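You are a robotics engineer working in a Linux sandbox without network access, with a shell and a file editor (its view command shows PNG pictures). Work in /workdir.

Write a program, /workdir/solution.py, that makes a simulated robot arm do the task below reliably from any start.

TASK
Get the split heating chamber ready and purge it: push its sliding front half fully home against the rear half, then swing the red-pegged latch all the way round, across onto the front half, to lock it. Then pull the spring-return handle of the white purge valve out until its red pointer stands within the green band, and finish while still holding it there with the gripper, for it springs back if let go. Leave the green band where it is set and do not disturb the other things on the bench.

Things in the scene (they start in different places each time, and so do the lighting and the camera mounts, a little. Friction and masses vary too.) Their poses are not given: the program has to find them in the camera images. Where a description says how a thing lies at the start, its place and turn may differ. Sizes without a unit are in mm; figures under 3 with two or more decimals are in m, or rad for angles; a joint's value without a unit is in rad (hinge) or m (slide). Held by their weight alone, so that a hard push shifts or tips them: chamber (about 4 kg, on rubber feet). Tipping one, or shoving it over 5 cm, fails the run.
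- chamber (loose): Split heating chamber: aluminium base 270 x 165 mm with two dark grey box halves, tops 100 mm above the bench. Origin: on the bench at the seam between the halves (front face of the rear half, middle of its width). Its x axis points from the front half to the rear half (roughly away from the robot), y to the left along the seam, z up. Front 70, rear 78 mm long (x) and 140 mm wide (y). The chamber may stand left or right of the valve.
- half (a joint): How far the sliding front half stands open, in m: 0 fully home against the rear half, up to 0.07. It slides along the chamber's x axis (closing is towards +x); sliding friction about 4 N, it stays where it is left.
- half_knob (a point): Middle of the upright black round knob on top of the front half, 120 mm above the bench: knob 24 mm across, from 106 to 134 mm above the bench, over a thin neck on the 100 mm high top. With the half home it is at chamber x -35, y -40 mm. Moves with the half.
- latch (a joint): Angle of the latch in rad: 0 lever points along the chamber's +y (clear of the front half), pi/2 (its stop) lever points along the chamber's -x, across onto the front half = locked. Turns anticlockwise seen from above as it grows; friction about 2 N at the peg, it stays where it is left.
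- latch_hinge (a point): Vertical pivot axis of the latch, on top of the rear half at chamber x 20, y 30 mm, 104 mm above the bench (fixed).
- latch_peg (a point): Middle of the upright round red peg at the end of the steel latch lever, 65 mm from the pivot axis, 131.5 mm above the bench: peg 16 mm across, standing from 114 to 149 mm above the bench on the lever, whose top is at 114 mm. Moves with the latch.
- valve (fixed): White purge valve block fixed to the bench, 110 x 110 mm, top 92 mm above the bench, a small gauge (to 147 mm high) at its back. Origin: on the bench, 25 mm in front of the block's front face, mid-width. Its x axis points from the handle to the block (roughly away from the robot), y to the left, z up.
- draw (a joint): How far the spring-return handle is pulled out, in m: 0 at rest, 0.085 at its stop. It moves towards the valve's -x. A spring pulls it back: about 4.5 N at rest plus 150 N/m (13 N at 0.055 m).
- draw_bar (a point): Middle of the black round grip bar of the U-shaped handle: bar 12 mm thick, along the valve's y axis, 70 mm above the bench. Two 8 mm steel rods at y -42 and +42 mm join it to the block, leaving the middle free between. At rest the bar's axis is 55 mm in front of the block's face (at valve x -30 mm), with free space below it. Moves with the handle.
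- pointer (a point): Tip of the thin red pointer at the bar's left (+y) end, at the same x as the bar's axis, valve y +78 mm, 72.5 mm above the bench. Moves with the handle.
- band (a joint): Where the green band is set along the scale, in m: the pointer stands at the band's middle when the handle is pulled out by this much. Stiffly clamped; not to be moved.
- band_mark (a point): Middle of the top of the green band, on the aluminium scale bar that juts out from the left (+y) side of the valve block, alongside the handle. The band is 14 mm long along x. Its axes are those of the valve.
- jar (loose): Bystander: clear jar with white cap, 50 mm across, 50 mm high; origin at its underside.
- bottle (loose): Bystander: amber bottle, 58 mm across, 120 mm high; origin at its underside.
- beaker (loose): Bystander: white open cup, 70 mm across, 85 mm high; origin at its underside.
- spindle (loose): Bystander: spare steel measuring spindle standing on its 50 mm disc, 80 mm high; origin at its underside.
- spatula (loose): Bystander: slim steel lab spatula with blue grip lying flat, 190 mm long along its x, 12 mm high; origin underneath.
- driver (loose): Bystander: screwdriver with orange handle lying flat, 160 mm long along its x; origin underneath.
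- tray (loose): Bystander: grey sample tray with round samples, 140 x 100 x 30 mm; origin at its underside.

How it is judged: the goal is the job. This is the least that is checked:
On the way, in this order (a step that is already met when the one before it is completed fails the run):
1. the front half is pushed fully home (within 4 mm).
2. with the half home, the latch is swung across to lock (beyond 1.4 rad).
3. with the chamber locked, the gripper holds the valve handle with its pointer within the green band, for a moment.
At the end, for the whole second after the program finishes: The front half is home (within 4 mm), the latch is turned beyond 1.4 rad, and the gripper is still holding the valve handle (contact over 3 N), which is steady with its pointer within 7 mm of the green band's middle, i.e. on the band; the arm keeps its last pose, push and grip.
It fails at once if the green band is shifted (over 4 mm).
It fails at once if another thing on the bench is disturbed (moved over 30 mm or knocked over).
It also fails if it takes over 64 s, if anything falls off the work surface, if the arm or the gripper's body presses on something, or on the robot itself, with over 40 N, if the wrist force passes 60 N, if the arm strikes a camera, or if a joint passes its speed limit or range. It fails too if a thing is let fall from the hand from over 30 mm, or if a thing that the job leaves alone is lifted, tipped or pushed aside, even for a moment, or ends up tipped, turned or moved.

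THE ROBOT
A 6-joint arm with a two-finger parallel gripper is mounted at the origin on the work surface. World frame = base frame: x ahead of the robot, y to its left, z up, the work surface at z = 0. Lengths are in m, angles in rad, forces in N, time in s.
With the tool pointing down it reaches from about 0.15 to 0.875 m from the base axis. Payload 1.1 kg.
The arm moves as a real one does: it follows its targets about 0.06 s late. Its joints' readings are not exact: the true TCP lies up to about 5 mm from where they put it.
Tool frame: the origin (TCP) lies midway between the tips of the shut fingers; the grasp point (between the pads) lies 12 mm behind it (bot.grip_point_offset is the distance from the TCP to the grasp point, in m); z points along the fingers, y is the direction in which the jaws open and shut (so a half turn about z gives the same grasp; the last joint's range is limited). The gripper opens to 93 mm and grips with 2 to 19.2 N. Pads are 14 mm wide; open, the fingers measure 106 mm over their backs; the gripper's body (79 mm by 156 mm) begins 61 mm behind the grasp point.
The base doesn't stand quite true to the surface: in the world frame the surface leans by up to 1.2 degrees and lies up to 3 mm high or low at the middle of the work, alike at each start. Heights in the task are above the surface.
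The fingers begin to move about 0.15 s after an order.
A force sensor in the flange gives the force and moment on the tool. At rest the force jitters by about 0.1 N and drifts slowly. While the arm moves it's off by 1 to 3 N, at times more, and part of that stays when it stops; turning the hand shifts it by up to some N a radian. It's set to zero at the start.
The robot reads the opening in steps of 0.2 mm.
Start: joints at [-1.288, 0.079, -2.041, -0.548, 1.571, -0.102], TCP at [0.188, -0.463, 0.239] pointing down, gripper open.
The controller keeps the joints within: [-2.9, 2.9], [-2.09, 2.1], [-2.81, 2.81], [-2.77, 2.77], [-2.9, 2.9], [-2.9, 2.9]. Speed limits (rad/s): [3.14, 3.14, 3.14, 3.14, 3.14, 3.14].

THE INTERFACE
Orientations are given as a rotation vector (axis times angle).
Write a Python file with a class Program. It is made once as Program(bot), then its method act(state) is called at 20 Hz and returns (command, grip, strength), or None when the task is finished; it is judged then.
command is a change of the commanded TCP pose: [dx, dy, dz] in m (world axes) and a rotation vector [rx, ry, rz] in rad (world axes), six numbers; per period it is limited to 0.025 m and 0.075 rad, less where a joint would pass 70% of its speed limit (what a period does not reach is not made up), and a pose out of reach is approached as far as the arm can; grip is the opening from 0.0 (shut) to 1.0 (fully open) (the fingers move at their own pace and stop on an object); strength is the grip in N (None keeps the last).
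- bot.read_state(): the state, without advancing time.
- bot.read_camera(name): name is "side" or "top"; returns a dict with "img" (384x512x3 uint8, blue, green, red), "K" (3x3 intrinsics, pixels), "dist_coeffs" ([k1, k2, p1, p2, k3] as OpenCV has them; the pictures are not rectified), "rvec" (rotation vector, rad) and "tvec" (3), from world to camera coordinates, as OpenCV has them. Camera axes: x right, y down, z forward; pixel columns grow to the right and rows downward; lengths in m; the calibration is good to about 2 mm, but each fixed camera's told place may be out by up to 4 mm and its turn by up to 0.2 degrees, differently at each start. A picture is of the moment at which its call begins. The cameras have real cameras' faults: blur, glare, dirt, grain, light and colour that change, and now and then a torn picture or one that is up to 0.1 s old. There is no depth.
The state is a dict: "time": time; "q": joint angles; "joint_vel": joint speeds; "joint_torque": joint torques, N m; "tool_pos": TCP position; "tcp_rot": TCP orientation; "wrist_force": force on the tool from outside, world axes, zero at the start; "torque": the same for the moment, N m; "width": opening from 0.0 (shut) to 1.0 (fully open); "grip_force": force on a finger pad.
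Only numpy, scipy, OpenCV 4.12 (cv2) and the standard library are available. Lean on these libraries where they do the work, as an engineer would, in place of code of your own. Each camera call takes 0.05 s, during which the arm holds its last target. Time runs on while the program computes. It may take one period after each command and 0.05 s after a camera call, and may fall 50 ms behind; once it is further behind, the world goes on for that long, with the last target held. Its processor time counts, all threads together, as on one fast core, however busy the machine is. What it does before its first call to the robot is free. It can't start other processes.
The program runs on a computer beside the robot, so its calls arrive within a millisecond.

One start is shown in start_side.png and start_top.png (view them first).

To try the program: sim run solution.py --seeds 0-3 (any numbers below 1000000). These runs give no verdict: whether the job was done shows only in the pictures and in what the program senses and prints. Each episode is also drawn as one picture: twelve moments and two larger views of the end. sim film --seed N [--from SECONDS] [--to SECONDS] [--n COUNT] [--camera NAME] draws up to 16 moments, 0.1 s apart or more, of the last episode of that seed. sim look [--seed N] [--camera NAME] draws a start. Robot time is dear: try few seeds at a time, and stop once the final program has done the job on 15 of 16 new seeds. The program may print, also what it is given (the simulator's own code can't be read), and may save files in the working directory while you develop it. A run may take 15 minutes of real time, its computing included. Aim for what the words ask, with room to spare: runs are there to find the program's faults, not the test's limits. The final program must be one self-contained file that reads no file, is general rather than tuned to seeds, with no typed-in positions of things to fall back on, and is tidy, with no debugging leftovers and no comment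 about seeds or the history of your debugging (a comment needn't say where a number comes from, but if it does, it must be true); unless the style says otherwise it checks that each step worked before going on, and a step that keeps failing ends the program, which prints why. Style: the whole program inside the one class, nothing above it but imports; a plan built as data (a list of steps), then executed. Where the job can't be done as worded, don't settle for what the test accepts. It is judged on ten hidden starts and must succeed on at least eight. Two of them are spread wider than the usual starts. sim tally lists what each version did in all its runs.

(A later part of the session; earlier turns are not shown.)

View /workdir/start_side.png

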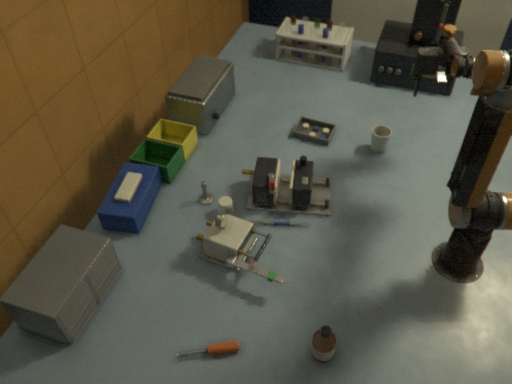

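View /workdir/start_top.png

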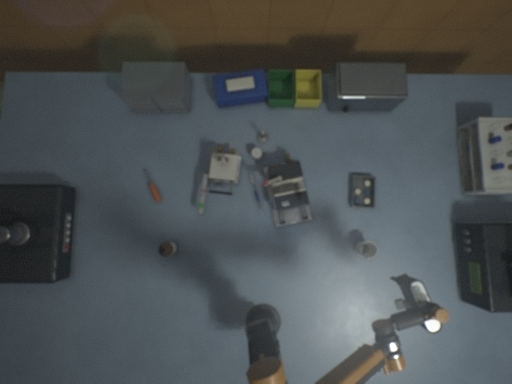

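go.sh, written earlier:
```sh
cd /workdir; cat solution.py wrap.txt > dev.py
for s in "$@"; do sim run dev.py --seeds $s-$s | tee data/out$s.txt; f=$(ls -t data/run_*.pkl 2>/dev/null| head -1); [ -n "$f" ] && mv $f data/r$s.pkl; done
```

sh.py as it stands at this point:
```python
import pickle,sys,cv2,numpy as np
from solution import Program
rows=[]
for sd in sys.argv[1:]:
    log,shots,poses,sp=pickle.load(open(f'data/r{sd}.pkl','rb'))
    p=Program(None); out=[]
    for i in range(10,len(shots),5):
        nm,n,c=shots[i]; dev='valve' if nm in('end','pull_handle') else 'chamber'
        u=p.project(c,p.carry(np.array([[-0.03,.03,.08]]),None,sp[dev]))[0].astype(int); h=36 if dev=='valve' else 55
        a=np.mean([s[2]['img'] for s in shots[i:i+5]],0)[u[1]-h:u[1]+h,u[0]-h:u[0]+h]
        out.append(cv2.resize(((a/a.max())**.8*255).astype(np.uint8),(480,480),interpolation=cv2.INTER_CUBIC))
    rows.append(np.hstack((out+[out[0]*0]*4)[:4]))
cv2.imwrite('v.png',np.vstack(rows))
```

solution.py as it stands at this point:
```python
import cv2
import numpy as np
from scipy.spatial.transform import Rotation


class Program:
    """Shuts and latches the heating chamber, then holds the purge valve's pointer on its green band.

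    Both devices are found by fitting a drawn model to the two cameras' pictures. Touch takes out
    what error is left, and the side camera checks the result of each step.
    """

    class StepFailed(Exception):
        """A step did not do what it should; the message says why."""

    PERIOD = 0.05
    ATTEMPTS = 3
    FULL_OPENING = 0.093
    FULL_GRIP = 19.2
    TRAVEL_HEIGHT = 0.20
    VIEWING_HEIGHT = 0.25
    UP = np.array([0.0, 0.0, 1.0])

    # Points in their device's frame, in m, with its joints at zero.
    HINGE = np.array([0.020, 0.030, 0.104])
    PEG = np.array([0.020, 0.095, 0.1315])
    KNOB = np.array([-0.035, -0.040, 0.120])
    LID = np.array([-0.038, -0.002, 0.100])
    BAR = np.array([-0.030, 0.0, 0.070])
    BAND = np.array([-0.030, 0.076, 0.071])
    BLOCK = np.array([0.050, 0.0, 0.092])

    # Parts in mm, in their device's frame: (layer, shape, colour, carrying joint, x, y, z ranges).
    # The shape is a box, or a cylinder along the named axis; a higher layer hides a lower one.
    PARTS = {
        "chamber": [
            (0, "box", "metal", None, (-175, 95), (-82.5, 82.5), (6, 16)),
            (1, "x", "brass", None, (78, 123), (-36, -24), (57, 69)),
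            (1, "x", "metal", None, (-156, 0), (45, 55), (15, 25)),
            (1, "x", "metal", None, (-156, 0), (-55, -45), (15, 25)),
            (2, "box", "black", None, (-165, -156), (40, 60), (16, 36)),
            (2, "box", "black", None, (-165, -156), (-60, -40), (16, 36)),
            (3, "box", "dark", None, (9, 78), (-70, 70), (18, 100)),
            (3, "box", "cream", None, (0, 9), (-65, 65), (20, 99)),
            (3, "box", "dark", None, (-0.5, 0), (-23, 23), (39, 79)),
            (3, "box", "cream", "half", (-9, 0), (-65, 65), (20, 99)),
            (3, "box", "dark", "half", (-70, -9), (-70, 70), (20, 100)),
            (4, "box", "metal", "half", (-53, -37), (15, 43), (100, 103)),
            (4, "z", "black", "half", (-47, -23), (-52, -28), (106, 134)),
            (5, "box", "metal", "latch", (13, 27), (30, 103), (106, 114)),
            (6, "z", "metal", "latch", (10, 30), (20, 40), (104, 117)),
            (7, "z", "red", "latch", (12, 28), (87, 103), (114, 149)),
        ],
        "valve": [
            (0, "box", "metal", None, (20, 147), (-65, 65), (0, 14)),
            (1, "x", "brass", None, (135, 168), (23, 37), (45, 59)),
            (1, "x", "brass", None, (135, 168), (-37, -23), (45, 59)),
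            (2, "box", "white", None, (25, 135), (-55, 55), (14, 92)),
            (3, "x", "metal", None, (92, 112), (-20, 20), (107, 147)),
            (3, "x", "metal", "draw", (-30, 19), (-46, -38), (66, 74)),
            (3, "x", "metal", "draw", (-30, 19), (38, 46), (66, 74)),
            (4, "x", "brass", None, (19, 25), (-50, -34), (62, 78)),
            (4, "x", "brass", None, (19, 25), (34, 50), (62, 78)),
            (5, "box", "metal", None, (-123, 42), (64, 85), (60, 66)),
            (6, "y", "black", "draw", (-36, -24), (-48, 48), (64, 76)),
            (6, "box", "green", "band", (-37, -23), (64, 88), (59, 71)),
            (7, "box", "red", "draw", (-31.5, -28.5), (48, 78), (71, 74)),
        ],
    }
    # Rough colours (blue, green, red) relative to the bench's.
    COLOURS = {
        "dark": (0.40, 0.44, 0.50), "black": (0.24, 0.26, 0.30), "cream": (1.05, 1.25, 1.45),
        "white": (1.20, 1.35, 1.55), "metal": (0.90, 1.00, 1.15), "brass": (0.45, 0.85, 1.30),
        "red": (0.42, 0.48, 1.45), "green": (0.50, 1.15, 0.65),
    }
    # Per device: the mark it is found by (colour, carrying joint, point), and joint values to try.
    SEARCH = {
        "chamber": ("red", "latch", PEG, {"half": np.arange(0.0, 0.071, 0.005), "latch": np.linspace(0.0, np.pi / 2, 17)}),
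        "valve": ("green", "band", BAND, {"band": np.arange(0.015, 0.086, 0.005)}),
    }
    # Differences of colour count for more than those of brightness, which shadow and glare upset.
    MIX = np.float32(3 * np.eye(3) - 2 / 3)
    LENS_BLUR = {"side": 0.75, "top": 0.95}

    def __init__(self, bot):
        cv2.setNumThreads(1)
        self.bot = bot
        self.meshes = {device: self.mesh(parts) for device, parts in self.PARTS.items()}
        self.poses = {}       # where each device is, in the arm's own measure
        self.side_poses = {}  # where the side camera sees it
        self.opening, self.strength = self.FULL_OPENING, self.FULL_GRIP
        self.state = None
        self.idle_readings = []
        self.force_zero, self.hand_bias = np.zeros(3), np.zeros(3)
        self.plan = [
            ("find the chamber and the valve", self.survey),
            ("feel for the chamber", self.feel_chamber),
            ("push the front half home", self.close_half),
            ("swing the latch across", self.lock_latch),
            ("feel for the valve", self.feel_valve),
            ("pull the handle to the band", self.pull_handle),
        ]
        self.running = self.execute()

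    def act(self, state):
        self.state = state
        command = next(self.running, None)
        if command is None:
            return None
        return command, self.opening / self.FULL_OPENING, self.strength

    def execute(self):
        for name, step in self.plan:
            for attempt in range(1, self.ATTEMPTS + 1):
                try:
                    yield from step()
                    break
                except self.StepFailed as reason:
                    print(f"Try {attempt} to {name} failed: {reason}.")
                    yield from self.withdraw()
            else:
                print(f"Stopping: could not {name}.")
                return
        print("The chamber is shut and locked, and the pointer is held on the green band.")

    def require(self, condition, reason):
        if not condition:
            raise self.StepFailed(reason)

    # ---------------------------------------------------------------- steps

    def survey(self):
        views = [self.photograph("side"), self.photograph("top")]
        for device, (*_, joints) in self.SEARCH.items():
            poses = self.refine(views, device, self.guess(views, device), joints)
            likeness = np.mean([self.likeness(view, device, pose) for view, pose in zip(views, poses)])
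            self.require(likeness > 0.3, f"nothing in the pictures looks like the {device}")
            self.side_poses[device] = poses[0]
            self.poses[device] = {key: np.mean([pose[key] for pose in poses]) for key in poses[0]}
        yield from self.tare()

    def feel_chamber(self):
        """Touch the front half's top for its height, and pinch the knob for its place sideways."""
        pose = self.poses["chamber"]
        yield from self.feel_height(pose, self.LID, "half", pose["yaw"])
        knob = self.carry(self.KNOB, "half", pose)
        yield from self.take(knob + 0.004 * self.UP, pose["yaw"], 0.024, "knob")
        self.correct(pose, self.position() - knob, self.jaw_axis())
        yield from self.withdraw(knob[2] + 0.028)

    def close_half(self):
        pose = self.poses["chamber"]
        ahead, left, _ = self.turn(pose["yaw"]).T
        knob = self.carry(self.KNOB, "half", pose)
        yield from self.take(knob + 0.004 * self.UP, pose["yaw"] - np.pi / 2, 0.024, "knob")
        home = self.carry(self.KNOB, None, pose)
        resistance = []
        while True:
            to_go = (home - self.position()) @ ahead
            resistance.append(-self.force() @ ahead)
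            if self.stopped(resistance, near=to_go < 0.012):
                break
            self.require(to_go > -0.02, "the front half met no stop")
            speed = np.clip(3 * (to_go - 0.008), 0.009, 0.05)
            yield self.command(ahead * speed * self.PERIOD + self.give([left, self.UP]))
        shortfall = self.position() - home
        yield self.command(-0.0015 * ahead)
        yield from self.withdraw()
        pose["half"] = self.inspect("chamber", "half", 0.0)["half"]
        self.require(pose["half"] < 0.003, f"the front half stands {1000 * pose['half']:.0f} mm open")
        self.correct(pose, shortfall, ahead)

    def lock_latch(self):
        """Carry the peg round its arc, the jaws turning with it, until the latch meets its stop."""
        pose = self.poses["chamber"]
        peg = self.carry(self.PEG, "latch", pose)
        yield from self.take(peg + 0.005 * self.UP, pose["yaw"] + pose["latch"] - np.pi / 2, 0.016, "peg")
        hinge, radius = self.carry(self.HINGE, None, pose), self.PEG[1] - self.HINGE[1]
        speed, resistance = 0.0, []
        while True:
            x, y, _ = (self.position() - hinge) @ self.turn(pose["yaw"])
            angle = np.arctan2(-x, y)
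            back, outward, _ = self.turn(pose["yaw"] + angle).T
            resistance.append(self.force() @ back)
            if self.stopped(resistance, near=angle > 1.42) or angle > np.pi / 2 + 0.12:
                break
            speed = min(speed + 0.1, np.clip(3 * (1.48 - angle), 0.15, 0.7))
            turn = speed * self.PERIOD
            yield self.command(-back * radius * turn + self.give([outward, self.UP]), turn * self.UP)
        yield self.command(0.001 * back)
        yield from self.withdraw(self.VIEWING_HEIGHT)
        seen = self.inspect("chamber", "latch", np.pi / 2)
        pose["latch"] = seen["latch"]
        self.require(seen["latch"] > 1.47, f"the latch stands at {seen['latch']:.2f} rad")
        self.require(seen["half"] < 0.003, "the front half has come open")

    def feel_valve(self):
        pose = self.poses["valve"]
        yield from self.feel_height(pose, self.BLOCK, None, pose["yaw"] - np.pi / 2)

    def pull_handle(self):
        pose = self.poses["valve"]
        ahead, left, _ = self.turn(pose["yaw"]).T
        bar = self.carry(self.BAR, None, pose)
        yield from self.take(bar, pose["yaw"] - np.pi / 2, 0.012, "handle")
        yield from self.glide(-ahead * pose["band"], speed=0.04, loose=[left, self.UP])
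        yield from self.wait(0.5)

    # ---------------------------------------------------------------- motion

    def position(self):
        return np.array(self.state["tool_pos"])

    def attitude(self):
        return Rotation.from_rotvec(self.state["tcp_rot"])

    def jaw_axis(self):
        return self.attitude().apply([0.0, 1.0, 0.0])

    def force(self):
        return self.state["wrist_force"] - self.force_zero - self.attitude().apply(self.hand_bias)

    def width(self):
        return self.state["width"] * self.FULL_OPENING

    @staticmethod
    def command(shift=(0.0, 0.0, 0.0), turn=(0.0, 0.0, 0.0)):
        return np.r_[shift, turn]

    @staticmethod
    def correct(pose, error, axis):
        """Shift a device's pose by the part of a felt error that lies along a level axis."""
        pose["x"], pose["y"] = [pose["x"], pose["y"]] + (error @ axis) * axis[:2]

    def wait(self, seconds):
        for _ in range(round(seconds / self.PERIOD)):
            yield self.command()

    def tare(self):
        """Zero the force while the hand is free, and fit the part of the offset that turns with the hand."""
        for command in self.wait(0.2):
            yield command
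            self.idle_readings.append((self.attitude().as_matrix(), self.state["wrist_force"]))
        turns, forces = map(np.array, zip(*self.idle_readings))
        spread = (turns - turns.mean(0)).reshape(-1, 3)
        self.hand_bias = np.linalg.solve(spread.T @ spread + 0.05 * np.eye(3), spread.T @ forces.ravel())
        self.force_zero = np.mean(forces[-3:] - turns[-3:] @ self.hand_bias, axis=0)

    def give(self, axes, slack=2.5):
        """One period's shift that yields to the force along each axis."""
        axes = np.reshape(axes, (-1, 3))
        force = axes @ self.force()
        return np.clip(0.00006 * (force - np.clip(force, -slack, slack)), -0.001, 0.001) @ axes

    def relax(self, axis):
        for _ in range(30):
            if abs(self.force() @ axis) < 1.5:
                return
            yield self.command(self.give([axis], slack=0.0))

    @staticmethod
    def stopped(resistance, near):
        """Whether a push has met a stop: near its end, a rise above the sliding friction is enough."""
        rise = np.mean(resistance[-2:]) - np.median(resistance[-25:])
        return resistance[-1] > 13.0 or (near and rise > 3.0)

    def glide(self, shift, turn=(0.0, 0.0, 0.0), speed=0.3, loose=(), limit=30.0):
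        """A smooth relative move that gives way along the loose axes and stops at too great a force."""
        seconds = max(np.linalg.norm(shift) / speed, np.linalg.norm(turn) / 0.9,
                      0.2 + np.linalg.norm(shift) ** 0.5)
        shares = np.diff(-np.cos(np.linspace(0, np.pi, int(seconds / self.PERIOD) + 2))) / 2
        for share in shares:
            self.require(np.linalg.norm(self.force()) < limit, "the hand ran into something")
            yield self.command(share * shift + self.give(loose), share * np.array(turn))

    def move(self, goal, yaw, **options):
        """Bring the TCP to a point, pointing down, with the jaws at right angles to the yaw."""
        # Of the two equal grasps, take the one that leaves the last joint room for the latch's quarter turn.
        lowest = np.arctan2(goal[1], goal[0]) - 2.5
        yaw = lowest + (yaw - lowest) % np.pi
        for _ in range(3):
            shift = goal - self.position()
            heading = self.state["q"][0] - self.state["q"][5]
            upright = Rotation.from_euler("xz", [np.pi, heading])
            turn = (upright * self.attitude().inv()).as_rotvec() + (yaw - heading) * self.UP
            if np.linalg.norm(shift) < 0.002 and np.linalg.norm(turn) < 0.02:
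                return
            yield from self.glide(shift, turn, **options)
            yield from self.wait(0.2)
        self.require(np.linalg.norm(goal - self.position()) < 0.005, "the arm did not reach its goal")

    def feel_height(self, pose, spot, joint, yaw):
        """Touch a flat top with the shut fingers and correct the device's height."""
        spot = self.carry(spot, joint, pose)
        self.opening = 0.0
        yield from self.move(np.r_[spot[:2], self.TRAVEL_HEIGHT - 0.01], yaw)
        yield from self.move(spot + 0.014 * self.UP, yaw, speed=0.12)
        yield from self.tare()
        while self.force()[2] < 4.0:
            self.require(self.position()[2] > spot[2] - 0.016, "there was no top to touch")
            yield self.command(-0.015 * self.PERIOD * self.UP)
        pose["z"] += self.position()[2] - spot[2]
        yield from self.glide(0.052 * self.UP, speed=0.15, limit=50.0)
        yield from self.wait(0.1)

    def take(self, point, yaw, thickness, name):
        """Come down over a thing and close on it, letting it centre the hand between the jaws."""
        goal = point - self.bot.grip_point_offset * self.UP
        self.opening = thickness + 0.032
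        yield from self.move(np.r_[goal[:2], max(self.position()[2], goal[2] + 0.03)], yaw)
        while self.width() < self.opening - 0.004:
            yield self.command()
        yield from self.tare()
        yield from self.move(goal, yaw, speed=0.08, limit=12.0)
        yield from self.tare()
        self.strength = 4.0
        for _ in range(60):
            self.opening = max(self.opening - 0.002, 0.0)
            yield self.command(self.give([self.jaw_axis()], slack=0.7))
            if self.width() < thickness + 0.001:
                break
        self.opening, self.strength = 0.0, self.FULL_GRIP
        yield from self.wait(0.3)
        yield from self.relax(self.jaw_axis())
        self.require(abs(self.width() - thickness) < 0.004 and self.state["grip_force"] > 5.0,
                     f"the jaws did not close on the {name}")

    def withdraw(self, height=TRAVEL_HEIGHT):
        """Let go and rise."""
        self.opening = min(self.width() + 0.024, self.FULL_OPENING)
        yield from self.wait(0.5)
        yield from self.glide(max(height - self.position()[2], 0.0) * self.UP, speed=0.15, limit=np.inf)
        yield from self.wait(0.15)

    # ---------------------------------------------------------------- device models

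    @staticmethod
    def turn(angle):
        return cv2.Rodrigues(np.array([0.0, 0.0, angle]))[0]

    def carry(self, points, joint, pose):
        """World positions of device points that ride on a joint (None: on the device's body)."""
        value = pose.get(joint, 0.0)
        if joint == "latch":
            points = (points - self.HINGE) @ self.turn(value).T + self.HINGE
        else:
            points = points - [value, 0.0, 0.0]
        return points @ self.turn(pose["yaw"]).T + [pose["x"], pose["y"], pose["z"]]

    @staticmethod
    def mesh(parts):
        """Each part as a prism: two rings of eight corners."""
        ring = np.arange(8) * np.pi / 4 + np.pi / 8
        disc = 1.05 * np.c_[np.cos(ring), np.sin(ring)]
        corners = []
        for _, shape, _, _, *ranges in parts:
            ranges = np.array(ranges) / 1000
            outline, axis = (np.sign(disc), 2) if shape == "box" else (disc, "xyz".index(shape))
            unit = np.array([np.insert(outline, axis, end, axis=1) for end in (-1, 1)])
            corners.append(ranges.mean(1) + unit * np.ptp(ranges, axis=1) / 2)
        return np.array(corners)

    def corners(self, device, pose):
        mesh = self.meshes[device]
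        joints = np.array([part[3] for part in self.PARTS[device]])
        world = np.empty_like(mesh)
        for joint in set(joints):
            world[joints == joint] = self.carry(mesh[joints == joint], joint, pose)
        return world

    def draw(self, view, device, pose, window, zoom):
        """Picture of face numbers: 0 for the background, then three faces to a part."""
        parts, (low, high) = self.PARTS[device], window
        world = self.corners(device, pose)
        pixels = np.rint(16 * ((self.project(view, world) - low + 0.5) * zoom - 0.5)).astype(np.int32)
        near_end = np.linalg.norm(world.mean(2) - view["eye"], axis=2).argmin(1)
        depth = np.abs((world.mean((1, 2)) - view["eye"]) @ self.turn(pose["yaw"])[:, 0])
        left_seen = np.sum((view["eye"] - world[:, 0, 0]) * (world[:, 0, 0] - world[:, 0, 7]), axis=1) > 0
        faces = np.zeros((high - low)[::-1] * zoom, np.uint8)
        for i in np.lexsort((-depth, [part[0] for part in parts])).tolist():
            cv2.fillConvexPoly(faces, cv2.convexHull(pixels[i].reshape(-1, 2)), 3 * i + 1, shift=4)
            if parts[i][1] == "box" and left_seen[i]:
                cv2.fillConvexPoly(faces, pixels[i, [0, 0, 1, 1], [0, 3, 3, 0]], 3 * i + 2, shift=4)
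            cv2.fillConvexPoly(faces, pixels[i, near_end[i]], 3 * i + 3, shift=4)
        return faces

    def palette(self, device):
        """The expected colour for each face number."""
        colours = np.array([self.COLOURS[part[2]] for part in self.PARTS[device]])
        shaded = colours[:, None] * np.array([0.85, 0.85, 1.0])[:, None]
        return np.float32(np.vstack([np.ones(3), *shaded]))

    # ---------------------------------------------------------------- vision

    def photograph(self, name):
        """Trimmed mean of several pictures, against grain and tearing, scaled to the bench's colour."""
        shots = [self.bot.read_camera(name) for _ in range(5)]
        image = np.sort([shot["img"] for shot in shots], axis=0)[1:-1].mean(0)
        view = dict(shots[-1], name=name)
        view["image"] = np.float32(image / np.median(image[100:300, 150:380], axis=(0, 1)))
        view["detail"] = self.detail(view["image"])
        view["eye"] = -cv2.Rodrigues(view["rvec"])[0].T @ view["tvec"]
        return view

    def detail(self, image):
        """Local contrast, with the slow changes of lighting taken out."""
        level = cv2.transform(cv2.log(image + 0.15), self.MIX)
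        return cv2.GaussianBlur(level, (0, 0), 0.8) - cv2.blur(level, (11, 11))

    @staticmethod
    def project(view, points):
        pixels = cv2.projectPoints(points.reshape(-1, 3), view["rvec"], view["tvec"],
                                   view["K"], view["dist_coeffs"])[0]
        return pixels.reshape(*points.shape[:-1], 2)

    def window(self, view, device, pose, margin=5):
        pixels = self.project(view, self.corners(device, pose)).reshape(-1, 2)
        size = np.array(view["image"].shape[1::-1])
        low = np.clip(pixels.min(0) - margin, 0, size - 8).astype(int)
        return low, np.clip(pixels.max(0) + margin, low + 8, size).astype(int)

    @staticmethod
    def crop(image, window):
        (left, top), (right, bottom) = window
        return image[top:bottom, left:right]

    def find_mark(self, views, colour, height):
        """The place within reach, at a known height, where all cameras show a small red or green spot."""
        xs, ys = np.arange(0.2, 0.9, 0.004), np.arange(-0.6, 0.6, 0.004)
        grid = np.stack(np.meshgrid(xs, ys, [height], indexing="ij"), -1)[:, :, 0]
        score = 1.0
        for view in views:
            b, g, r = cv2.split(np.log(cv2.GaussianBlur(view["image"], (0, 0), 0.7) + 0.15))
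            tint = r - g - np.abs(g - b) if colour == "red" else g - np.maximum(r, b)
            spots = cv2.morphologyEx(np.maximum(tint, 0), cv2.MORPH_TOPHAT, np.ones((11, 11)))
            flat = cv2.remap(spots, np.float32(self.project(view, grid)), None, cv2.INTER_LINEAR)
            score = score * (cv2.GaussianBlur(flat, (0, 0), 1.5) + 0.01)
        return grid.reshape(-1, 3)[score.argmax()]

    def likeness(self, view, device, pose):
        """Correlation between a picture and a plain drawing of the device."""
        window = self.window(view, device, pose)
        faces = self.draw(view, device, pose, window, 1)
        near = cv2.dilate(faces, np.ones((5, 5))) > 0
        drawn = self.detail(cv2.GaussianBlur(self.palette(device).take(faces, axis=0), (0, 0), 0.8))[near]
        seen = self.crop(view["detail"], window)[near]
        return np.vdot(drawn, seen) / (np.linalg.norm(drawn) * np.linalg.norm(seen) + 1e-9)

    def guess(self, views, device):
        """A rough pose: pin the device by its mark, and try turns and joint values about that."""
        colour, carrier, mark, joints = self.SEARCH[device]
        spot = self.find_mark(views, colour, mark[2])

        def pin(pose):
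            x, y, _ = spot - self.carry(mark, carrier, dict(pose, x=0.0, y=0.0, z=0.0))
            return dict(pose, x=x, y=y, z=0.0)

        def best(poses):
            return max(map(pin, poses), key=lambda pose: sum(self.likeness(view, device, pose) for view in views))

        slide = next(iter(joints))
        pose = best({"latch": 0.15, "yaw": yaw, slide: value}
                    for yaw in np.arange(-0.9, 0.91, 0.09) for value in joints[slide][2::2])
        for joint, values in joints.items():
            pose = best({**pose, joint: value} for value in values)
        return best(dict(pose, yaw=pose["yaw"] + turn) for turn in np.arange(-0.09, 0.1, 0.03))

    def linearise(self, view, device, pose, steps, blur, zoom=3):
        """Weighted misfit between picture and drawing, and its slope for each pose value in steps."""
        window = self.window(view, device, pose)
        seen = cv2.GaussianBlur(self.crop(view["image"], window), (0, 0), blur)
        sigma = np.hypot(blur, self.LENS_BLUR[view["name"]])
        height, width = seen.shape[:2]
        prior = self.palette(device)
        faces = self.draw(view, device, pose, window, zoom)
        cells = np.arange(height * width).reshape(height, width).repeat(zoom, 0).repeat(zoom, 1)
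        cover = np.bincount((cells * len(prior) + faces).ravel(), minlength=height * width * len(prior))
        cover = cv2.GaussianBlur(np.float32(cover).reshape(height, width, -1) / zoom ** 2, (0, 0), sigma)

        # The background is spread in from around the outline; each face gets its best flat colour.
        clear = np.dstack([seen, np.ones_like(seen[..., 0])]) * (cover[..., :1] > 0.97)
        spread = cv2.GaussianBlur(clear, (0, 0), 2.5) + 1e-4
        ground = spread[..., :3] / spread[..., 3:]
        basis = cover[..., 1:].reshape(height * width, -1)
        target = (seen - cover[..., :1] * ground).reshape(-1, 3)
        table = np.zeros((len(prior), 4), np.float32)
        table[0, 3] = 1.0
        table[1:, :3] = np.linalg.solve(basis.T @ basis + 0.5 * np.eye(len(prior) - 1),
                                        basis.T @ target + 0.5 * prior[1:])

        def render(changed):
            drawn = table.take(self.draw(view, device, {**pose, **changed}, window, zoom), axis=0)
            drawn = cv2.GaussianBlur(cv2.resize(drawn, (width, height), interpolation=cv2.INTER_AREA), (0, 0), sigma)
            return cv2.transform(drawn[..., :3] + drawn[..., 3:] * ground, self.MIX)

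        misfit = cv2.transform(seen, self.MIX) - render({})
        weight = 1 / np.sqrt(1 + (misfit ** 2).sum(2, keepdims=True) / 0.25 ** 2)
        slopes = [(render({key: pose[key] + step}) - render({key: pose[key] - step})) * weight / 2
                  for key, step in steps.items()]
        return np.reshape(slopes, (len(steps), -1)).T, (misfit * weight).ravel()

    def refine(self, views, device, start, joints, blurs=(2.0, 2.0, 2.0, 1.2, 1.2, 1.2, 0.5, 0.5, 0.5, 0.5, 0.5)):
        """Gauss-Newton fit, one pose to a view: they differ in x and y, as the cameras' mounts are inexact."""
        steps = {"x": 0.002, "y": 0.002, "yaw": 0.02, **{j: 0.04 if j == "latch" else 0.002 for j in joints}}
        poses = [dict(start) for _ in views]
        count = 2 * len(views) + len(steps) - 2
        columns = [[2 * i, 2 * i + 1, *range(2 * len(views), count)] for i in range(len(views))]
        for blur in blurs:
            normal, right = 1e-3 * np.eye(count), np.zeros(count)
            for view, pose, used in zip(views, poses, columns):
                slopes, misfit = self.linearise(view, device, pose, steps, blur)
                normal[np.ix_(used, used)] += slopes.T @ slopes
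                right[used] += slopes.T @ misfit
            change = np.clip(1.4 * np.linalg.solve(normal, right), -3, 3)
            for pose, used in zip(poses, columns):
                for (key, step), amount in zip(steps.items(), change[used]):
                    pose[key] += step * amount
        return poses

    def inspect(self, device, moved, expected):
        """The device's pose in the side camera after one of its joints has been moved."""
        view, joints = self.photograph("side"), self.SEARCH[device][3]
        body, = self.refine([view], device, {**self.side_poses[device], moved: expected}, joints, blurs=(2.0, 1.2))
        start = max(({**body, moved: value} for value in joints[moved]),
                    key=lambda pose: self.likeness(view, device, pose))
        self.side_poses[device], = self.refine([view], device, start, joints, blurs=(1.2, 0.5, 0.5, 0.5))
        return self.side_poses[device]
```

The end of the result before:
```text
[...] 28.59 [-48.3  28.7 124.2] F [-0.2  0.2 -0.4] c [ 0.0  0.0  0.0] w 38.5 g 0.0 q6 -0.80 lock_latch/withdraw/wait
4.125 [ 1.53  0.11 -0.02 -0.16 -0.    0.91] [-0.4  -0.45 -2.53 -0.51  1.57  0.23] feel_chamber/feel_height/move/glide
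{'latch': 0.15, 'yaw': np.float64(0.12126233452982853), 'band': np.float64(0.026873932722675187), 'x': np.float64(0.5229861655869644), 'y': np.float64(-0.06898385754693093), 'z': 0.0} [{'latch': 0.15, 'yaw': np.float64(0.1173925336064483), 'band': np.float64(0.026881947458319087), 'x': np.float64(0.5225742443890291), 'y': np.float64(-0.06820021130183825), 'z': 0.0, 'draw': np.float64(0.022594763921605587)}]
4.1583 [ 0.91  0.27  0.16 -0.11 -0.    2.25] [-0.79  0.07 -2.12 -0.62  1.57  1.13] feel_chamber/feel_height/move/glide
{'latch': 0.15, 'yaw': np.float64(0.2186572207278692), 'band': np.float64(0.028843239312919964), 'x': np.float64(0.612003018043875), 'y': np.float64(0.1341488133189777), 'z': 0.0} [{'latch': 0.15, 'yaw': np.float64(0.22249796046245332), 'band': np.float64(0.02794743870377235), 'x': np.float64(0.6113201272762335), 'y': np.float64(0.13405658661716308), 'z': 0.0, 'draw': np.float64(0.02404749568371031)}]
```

```bash
cd /workdir; python3 - <<'E'
s=open('solution.py').read()
def rep(a,b):
    global s
    assert a in s,a
    s=s.replace(a,b)
def between(a,b,new):
    global s
    i=s.index(a); j=s.index(b,i); s=s[:i]+new+s[j:]
rep('''        resistance = []
        while True:
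            to_go = (home - self.position()) @ ahead
            resistance.append(-self.force() @ ahead)
            if self.stopped(resistance, near=to_go < 0.012):''','''        track = []
        while True:
            to_go = (home - self.position()) @ ahead
            track.append((-to_go, -self.force() @ ahead))
            if self.stopped(track, near=to_go < 0.015):''')
rep('speed, resistance = 0.0, []','speed, track = 0.0, []')
rep('''            resistance.append(self.force() @ back)
            if self.stopped(resistance, near=angle > 1.42) or angle''','''            track.append((radius * angle, self.force() @ back))
            if self.stopped(track, near=angle > 1.45) or angle''')
rep('0.15, 0.7))','0.14, 0.55))')
between('    def stopped','    def glide','''    def stopped(track, near):
        """Whether a push, logged as (progress, resistance), has met a stop.

        Near its end, a stall with a slight rise over the sliding friction is enough.
        """
        progress, resistance = np.array(track).T
        stalled = len(track) > 8 and progress[-1] - progress[-3] < 0.0005
        rise = resistance[-1] - np.median(resistance[-20:])
        return resistance[-1] > 13.0 or (near and stalled and rise > 2.5)

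''')
rep('''        self.require(seen["latch"] > 1.47, f"the latch stands at {seen['latch']:.2f} rad")''','''        self.require(angle > 1.48 and seen["latch"] > 1.42,
                     f"the latch feels at {angle:.2f} rad and looks at {seen['latch']:.2f} rad")''')
rep('''        pose["latch"] = seen["latch"]''','''        pose["latch"] = min(seen["latch"], np.pi / 2)''')
between('        yield from self.glide(-ahead * pose["band"]','    # ----------','''        rest = self.position()
        try:
            error = pose["band"] + 0.003  # the arm gives a little under the spring
            for _ in range(5):
                yield from self.glide(-ahead * error, speed=0.03, loose=[left, self.UP])
                yield from self.wait(0.4)
                self.require(abs(self.width() - 0.012) < 0.004 and self.force() @ ahead > 3.5, "the handle slipped")
                drawn = (rest - self.position()) @ ahead
                error = self.read_pointer(drawn)
                self.require(abs(drawn + error - pose["band"]) < 0.010, "the camera and the arm disagree")
                if abs(error) < 0.001:
                    break
            self.require(abs(error) < 0.003, f"the pointer stays {1000 * error:.0f} mm from the band's middle")
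        except self.StepFailed:
            yield from self.glide(rest - self.position(), speed=0.05, loose=[left, self.UP])
            raise

''')
between('        # Of the two equal grasps','        for _ in range(3):','''        # Of the equal grasps, take the nearest that leaves the last joint room for the latch's quarter turn.
        bearing = np.arctan2(goal[1], goal[0])
        yaws = [option for option in yaw + np.pi * np.arange(-2, 3) if -0.9 < bearing - option < 2.6]
        yaw = min(yaws, key=lambda option: abs(option - self.heading()))
''')
rep('''            heading = self.state["q"][0] - self.state["q"][5]
            upright = Rotation.from_euler("xz", [np.pi, heading])
            turn = (upright * self.attitude().inv()).as_rotvec() + (yaw - heading) * self.UP
''','''            upright = Rotation.from_euler("xz", [np.pi, self.heading()])
            turn = (upright * self.attitude().inv()).as_rotvec() + (yaw - self.heading()) * self.UP
''')
rep('''    def jaw_axis''','''    def heading(self):
        """Yaw of the downward-pointing hand, not wrapped round."""
        return self.state["q"][0] - self.state["q"][5]

    def jaw_axis''')
rep('thickness + 0.032','thickness + 0.038'); rep('self.strength = 4.0','self.strength = 3.0'); rep('for _ in range(60)','for _ in range(80)')
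rep('np.linalg.norm(turn) / 0.9','np.linalg.norm(turn) / 0.85'); rep('speed=0.3, loose','speed=0.27, loose')
s+='''
    def read_pointer(self, drawn):
        """How much further the handle must come out to bring the pointer to the band's middle."""
        start = dict(self.side_poses["valve"], draw=drawn - 0.002)
        seen, = self.refine([self.photograph("side")], "valve", start, ["band", "draw"], blurs=(1.2, 1.2, 0.5, 0.5, 0.5))
        return seen["band"] - seen["draw"]
'''
open('solution.py','w').write(s)
s=open('wrap.txt').read()
rep('''    def correct(''','''    def read_pointer(s,d):
        r=super().read_pointer(d); print('      drawn-band %.1f err %.1f F %.1f'%(1e3*(d-s.poses['valve']['band']),1e3*r,s.force()[0])); return r
    def correct(''')
open('wrap.txt','w').write(s)
s=open('sh.py').read()
rep('for i in range(10,len(shots),5):','for i in (10,15,20,len(shots)-5):')
open('sh.py','w').write(s)
E
bash go.sh 4 5 12 15; python3 sh.py 4 5 12 15
```

View /workdir/v.png

```text
seed 4: ran (45.15 s, 1.15 s of it while the program computed)
  peaks (forces smoothed over 0.04 s; joint_speed as a share of its limit): {'wrist_N': 11.96, 'joint_speed': 0.43}
  printed:
      1.7 survey {'c': {'latch': 0.2946, 'yaw': -0.0745, 'half': 0.0469, 'x': 0.6509, 'y': 0.0893, 'z': 0.0}, 'v': {'latch': 0.15, 'yaw': -0.1563, 'band': 0.0436, 'x': 0.5797, 'y': -0.1181, 'z': 0.0}}
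          correct 2.9
     11.9 feel_chamber {'c': {'latch': 0.2946, 'yaw': -0.0745, 'half': 0.0469, 'x': 0.6507, 'y': 0.0864, 'z': -0.0016}}
          seen {'latch': 0.294, 'yaw': -0.0785, 'half': -0.0027, 'x': 0.6504, 'y': 0.0924, 'z': 0.0}
          correct 3.2
     20.5 close_half {'c': {'latch': 0.2946, 'yaw': -0.0745, 'half': -0.0027, 'x': 0.6539, 'y': 0.0861, 'z': -0.0016}}
          seen {'latch': 1.5984, 'yaw': -0.0775, 'half': -0.0019, 'x': 0.6511, 'y': 0.0924, 'z': 0.0}
     30.7 lock_latch {'c': {'latch': 1.5708, 'yaw': -0.0745, 'half': -0.0027, 'x': 0.6539, 'y': 0.0861, 'z': -0.0016}}
     36.2 feel_valve {'v': {'latch': 0.15, 'yaw': -0.1563, 'band': 0.0436, 'x': 0.5797, 'y': -0.1181, 'z': -0.0029}}
          drawn-band -2.5 err 3.9 F 10.7
          drawn-band 1.2 err 0.8 F 11.8
     43.4 pull_handle {'v': {'latch': 0.15, 'yaw': -0.1563, 'band': 0.0436, 'x': 0.5797, 'y': -0.1181, 'z': -0.0029}}
    The chamber is shut and locked, and the pointer is held on the green band.
    tag 5545858 t 43.35
seed 4 drawn, picture: /workdir/pics/film_20_4.png
1 run
seed 5: ran (43.19 s, 1.89 s of it while the program computed)
  peaks (forces smoothed over 0.04 s; joint_speed as a share of its limit): {'wrist_N': 13.39, 'joint_speed': 0.43}
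  printed:
      2.6 survey {'c': {'latch': 0.1851, 'yaw': 0.2685, 'half': 0.0628, 'x': 0.6167, 'y': -0.2136, 'z': 0.0}, 'v': {'latch': 0.15, 'yaw': -0.2222, 'band': 0.0358, 'x': 0.4715, 'y': 0.3122, 'z': 0.0}}
          correct -2.0
     11.6 feel_chamber {'c': {'latch': 0.1851, 'yaw': 0.2685, 'half': 0.0628, 'x': 0.6162, 'y': -0.2117, 'z': -0.001}}
          seen {'latch': 0.1682, 'yaw': 0.2794, 'half': -0.0029, 'x': 0.6192, 'y': -0.2132, 'z': 0.0}
          correct -1.4
     19.9 close_half {'c': {'latch': 0.1851, 'yaw': 0.2685, 'half': -0.0029, 'x': 0.6148, 'y': -0.212, 'z': -0.001}}
          seen {'latch': 1.5824, 'yaw': 0.2791, 'half': -0.0019, 'x': 0.6202, 'y': -0.2129, 'z': 0.0}
     29.3 lock_latch {'c': {'latch': 1.5708, 'yaw': 0.2685, 'half': -0.0029, 'x': 0.6148, 'y': -0.212, 'z': -0.001}}
     34.4 feel_valve {'v': {'latch': 0.15, 'yaw': -0.2222, 'band': 0.0358, 'x': 0.4715, 'y': 0.3122, 'z': -0.0013}}
          drawn-band -2.3 err 3.9 F 10.5
          drawn-band 1.4 err -0.0 F 10.8
     41.4 pull_handle {'v': {'latch': 0.15, 'yaw': -0.2222, 'band': 0.0358, 'x': 0.4715, 'y': 0.3122, 'z': -0.0013}}
    The chamber is shut and locked, and the pointer is held on the green band.
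    tag 5355049 t 41.3917
seed 5 drawn, picture: /workdir/pics/film_21_5.png
1 run
seed 12: ran (43.8 s, 1.2 s of it while the program computed)
  peaks (forces smoothed over 0.04 s; joint_speed as a share of its limit): {'wrist_N': 12.75, 'joint_speed': 0.55}
  printed:
      1.8 survey {'c': {'latch': -0.0473, 'yaw': 0.2, 'half': 0.0578, 'x': 0.5641, 'y': -0.1743, 'z': 0.0}, 'v': {'latch': 0.15, 'yaw': -0.192, 'band': 0.0483, 'x': 0.4975, 'y': 0.1504, 'z': 0.0}}
          correct 1.4
     10.7 feel_chamber {'c': {'latch': -0.0473, 'yaw': 0.2, 'half': 0.0578, 'x': 0.5644, 'y': -0.1757, 'z': -0.0}}
          seen {'latch': -0.0245, 'yaw': 0.1883, 'half': -0.0033, 'x': 0.5655, 'y': -0.1766, 'z': 0.0}
          correct -2.2
     18.9 close_half {'c': {'latch': -0.0473, 'yaw': 0.2, 'half': -0.0033, 'x': 0.5623, 'y': -0.1761, 'z': -0.0}}
          seen {'latch': 1.6487, 'yaw': 0.1889, 'half': -0.0042, 'x': 0.5656, 'y': -0.1765, 'z': 0.0}
     28.8 lock_latch {'c': {'latch': 1.5708, 'yaw': 0.2, 'half': -0.0033, 'x': 0.5623, 'y': -0.1761, 'z': -0.0}}
     34.5 feel_valve {'v': {'latch': 0.15, 'yaw': -0.192, 'band': 0.0483, 'x': 0.4975, 'y': 0.1504, 'z': -0.0015}}
          drawn-band -3.6 err 3.4 F 11.7
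          drawn-band -0.4 err 0.2 F 11.3
     42.0 pull_handle {'v': {'latch': 0.15, 'yaw': -0.192, 'band': 0.0483, 'x': 0.4975, 'y': 0.1504, 'z': -0.0015}}
    The chamber is shut and locked, and the pointer is held on the green band.
    tag 5418244 t 42.0
seed 12 drawn, picture: /workdir/pics/film_22_12.png
1 run
seed 15: ran (49.56 s, 2.91 s of it while the program computed)
  peaks (forces smoothed over 0.04 s; joint_speed as a share of its limit): {'wrist_N': 13.86, 'joint_speed': 0.45}
  printed:
      3.5 survey {'c': {'latch': 0.2285, 'yaw': -0.4244, 'half': 0.0622, 'x': 0.4724, 'y': 0.2478, 'z': 0.0}, 'v': {'latch': 0.15, 'yaw': -0.0758, 'band': 0.0582, 'x': 0.5517, 'y': -0.0973, 'z': 0.0}}
          correct 1.0
     13.5 feel_chamber {'c': {'latch': 0.2285, 'yaw': -0.4244, 'half': 0.0622, 'x': 0.472, 'y': 0.2469, 'z': 0.0014}}
          seen {'latch': 0.2196, 'yaw': -0.429, 'half': -0.0024, 'x': 0.4716, 'y': 0.248, 'z': 0.0}
          correct 0.9
     21.9 close_half {'c': {'latch': 0.2285, 'yaw': -0.4244, 'half': -0.0024, 'x': 0.4728, 'y': 0.2465, 'z': 0.0014}}
          seen {'latch': 1.5538, 'yaw': -0.4288, 'half': -0.0016, 'x': 0.4712, 'y': 0.2481, 'z': 0.0}
     31.7 lock_latch {'c': {'latch': 1.5538, 'yaw': -0.4244, 'half': -0.0024, 'x': 0.4728, 'y': 0.2465, 'z': 0.0014}}
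     40.2 feel_valve {'v': {'latch': 0.15, 'yaw': -0.0758, 'band': 0.0582, 'x': 0.5517, 'y': -0.0973, 'z': -0.0024}}
          drawn-band -2.8 err 3.1 F 13.6
          drawn-band 0.0 err 0.4 F 13.8
     47.8 pull_handle {'v': {'latch': 0.15, 'yaw': -0.0758, 'band': 0.0582, 'x': 0.5517, 'y': -0.0973, 'z': -0.0024}}
    The chamber is shut and locked, and the pointer is held on the green band.
    tag 5544052 t 47.7583
seed 15 drawn, picture: /workdir/pics/film_23_15.png
1 run
```

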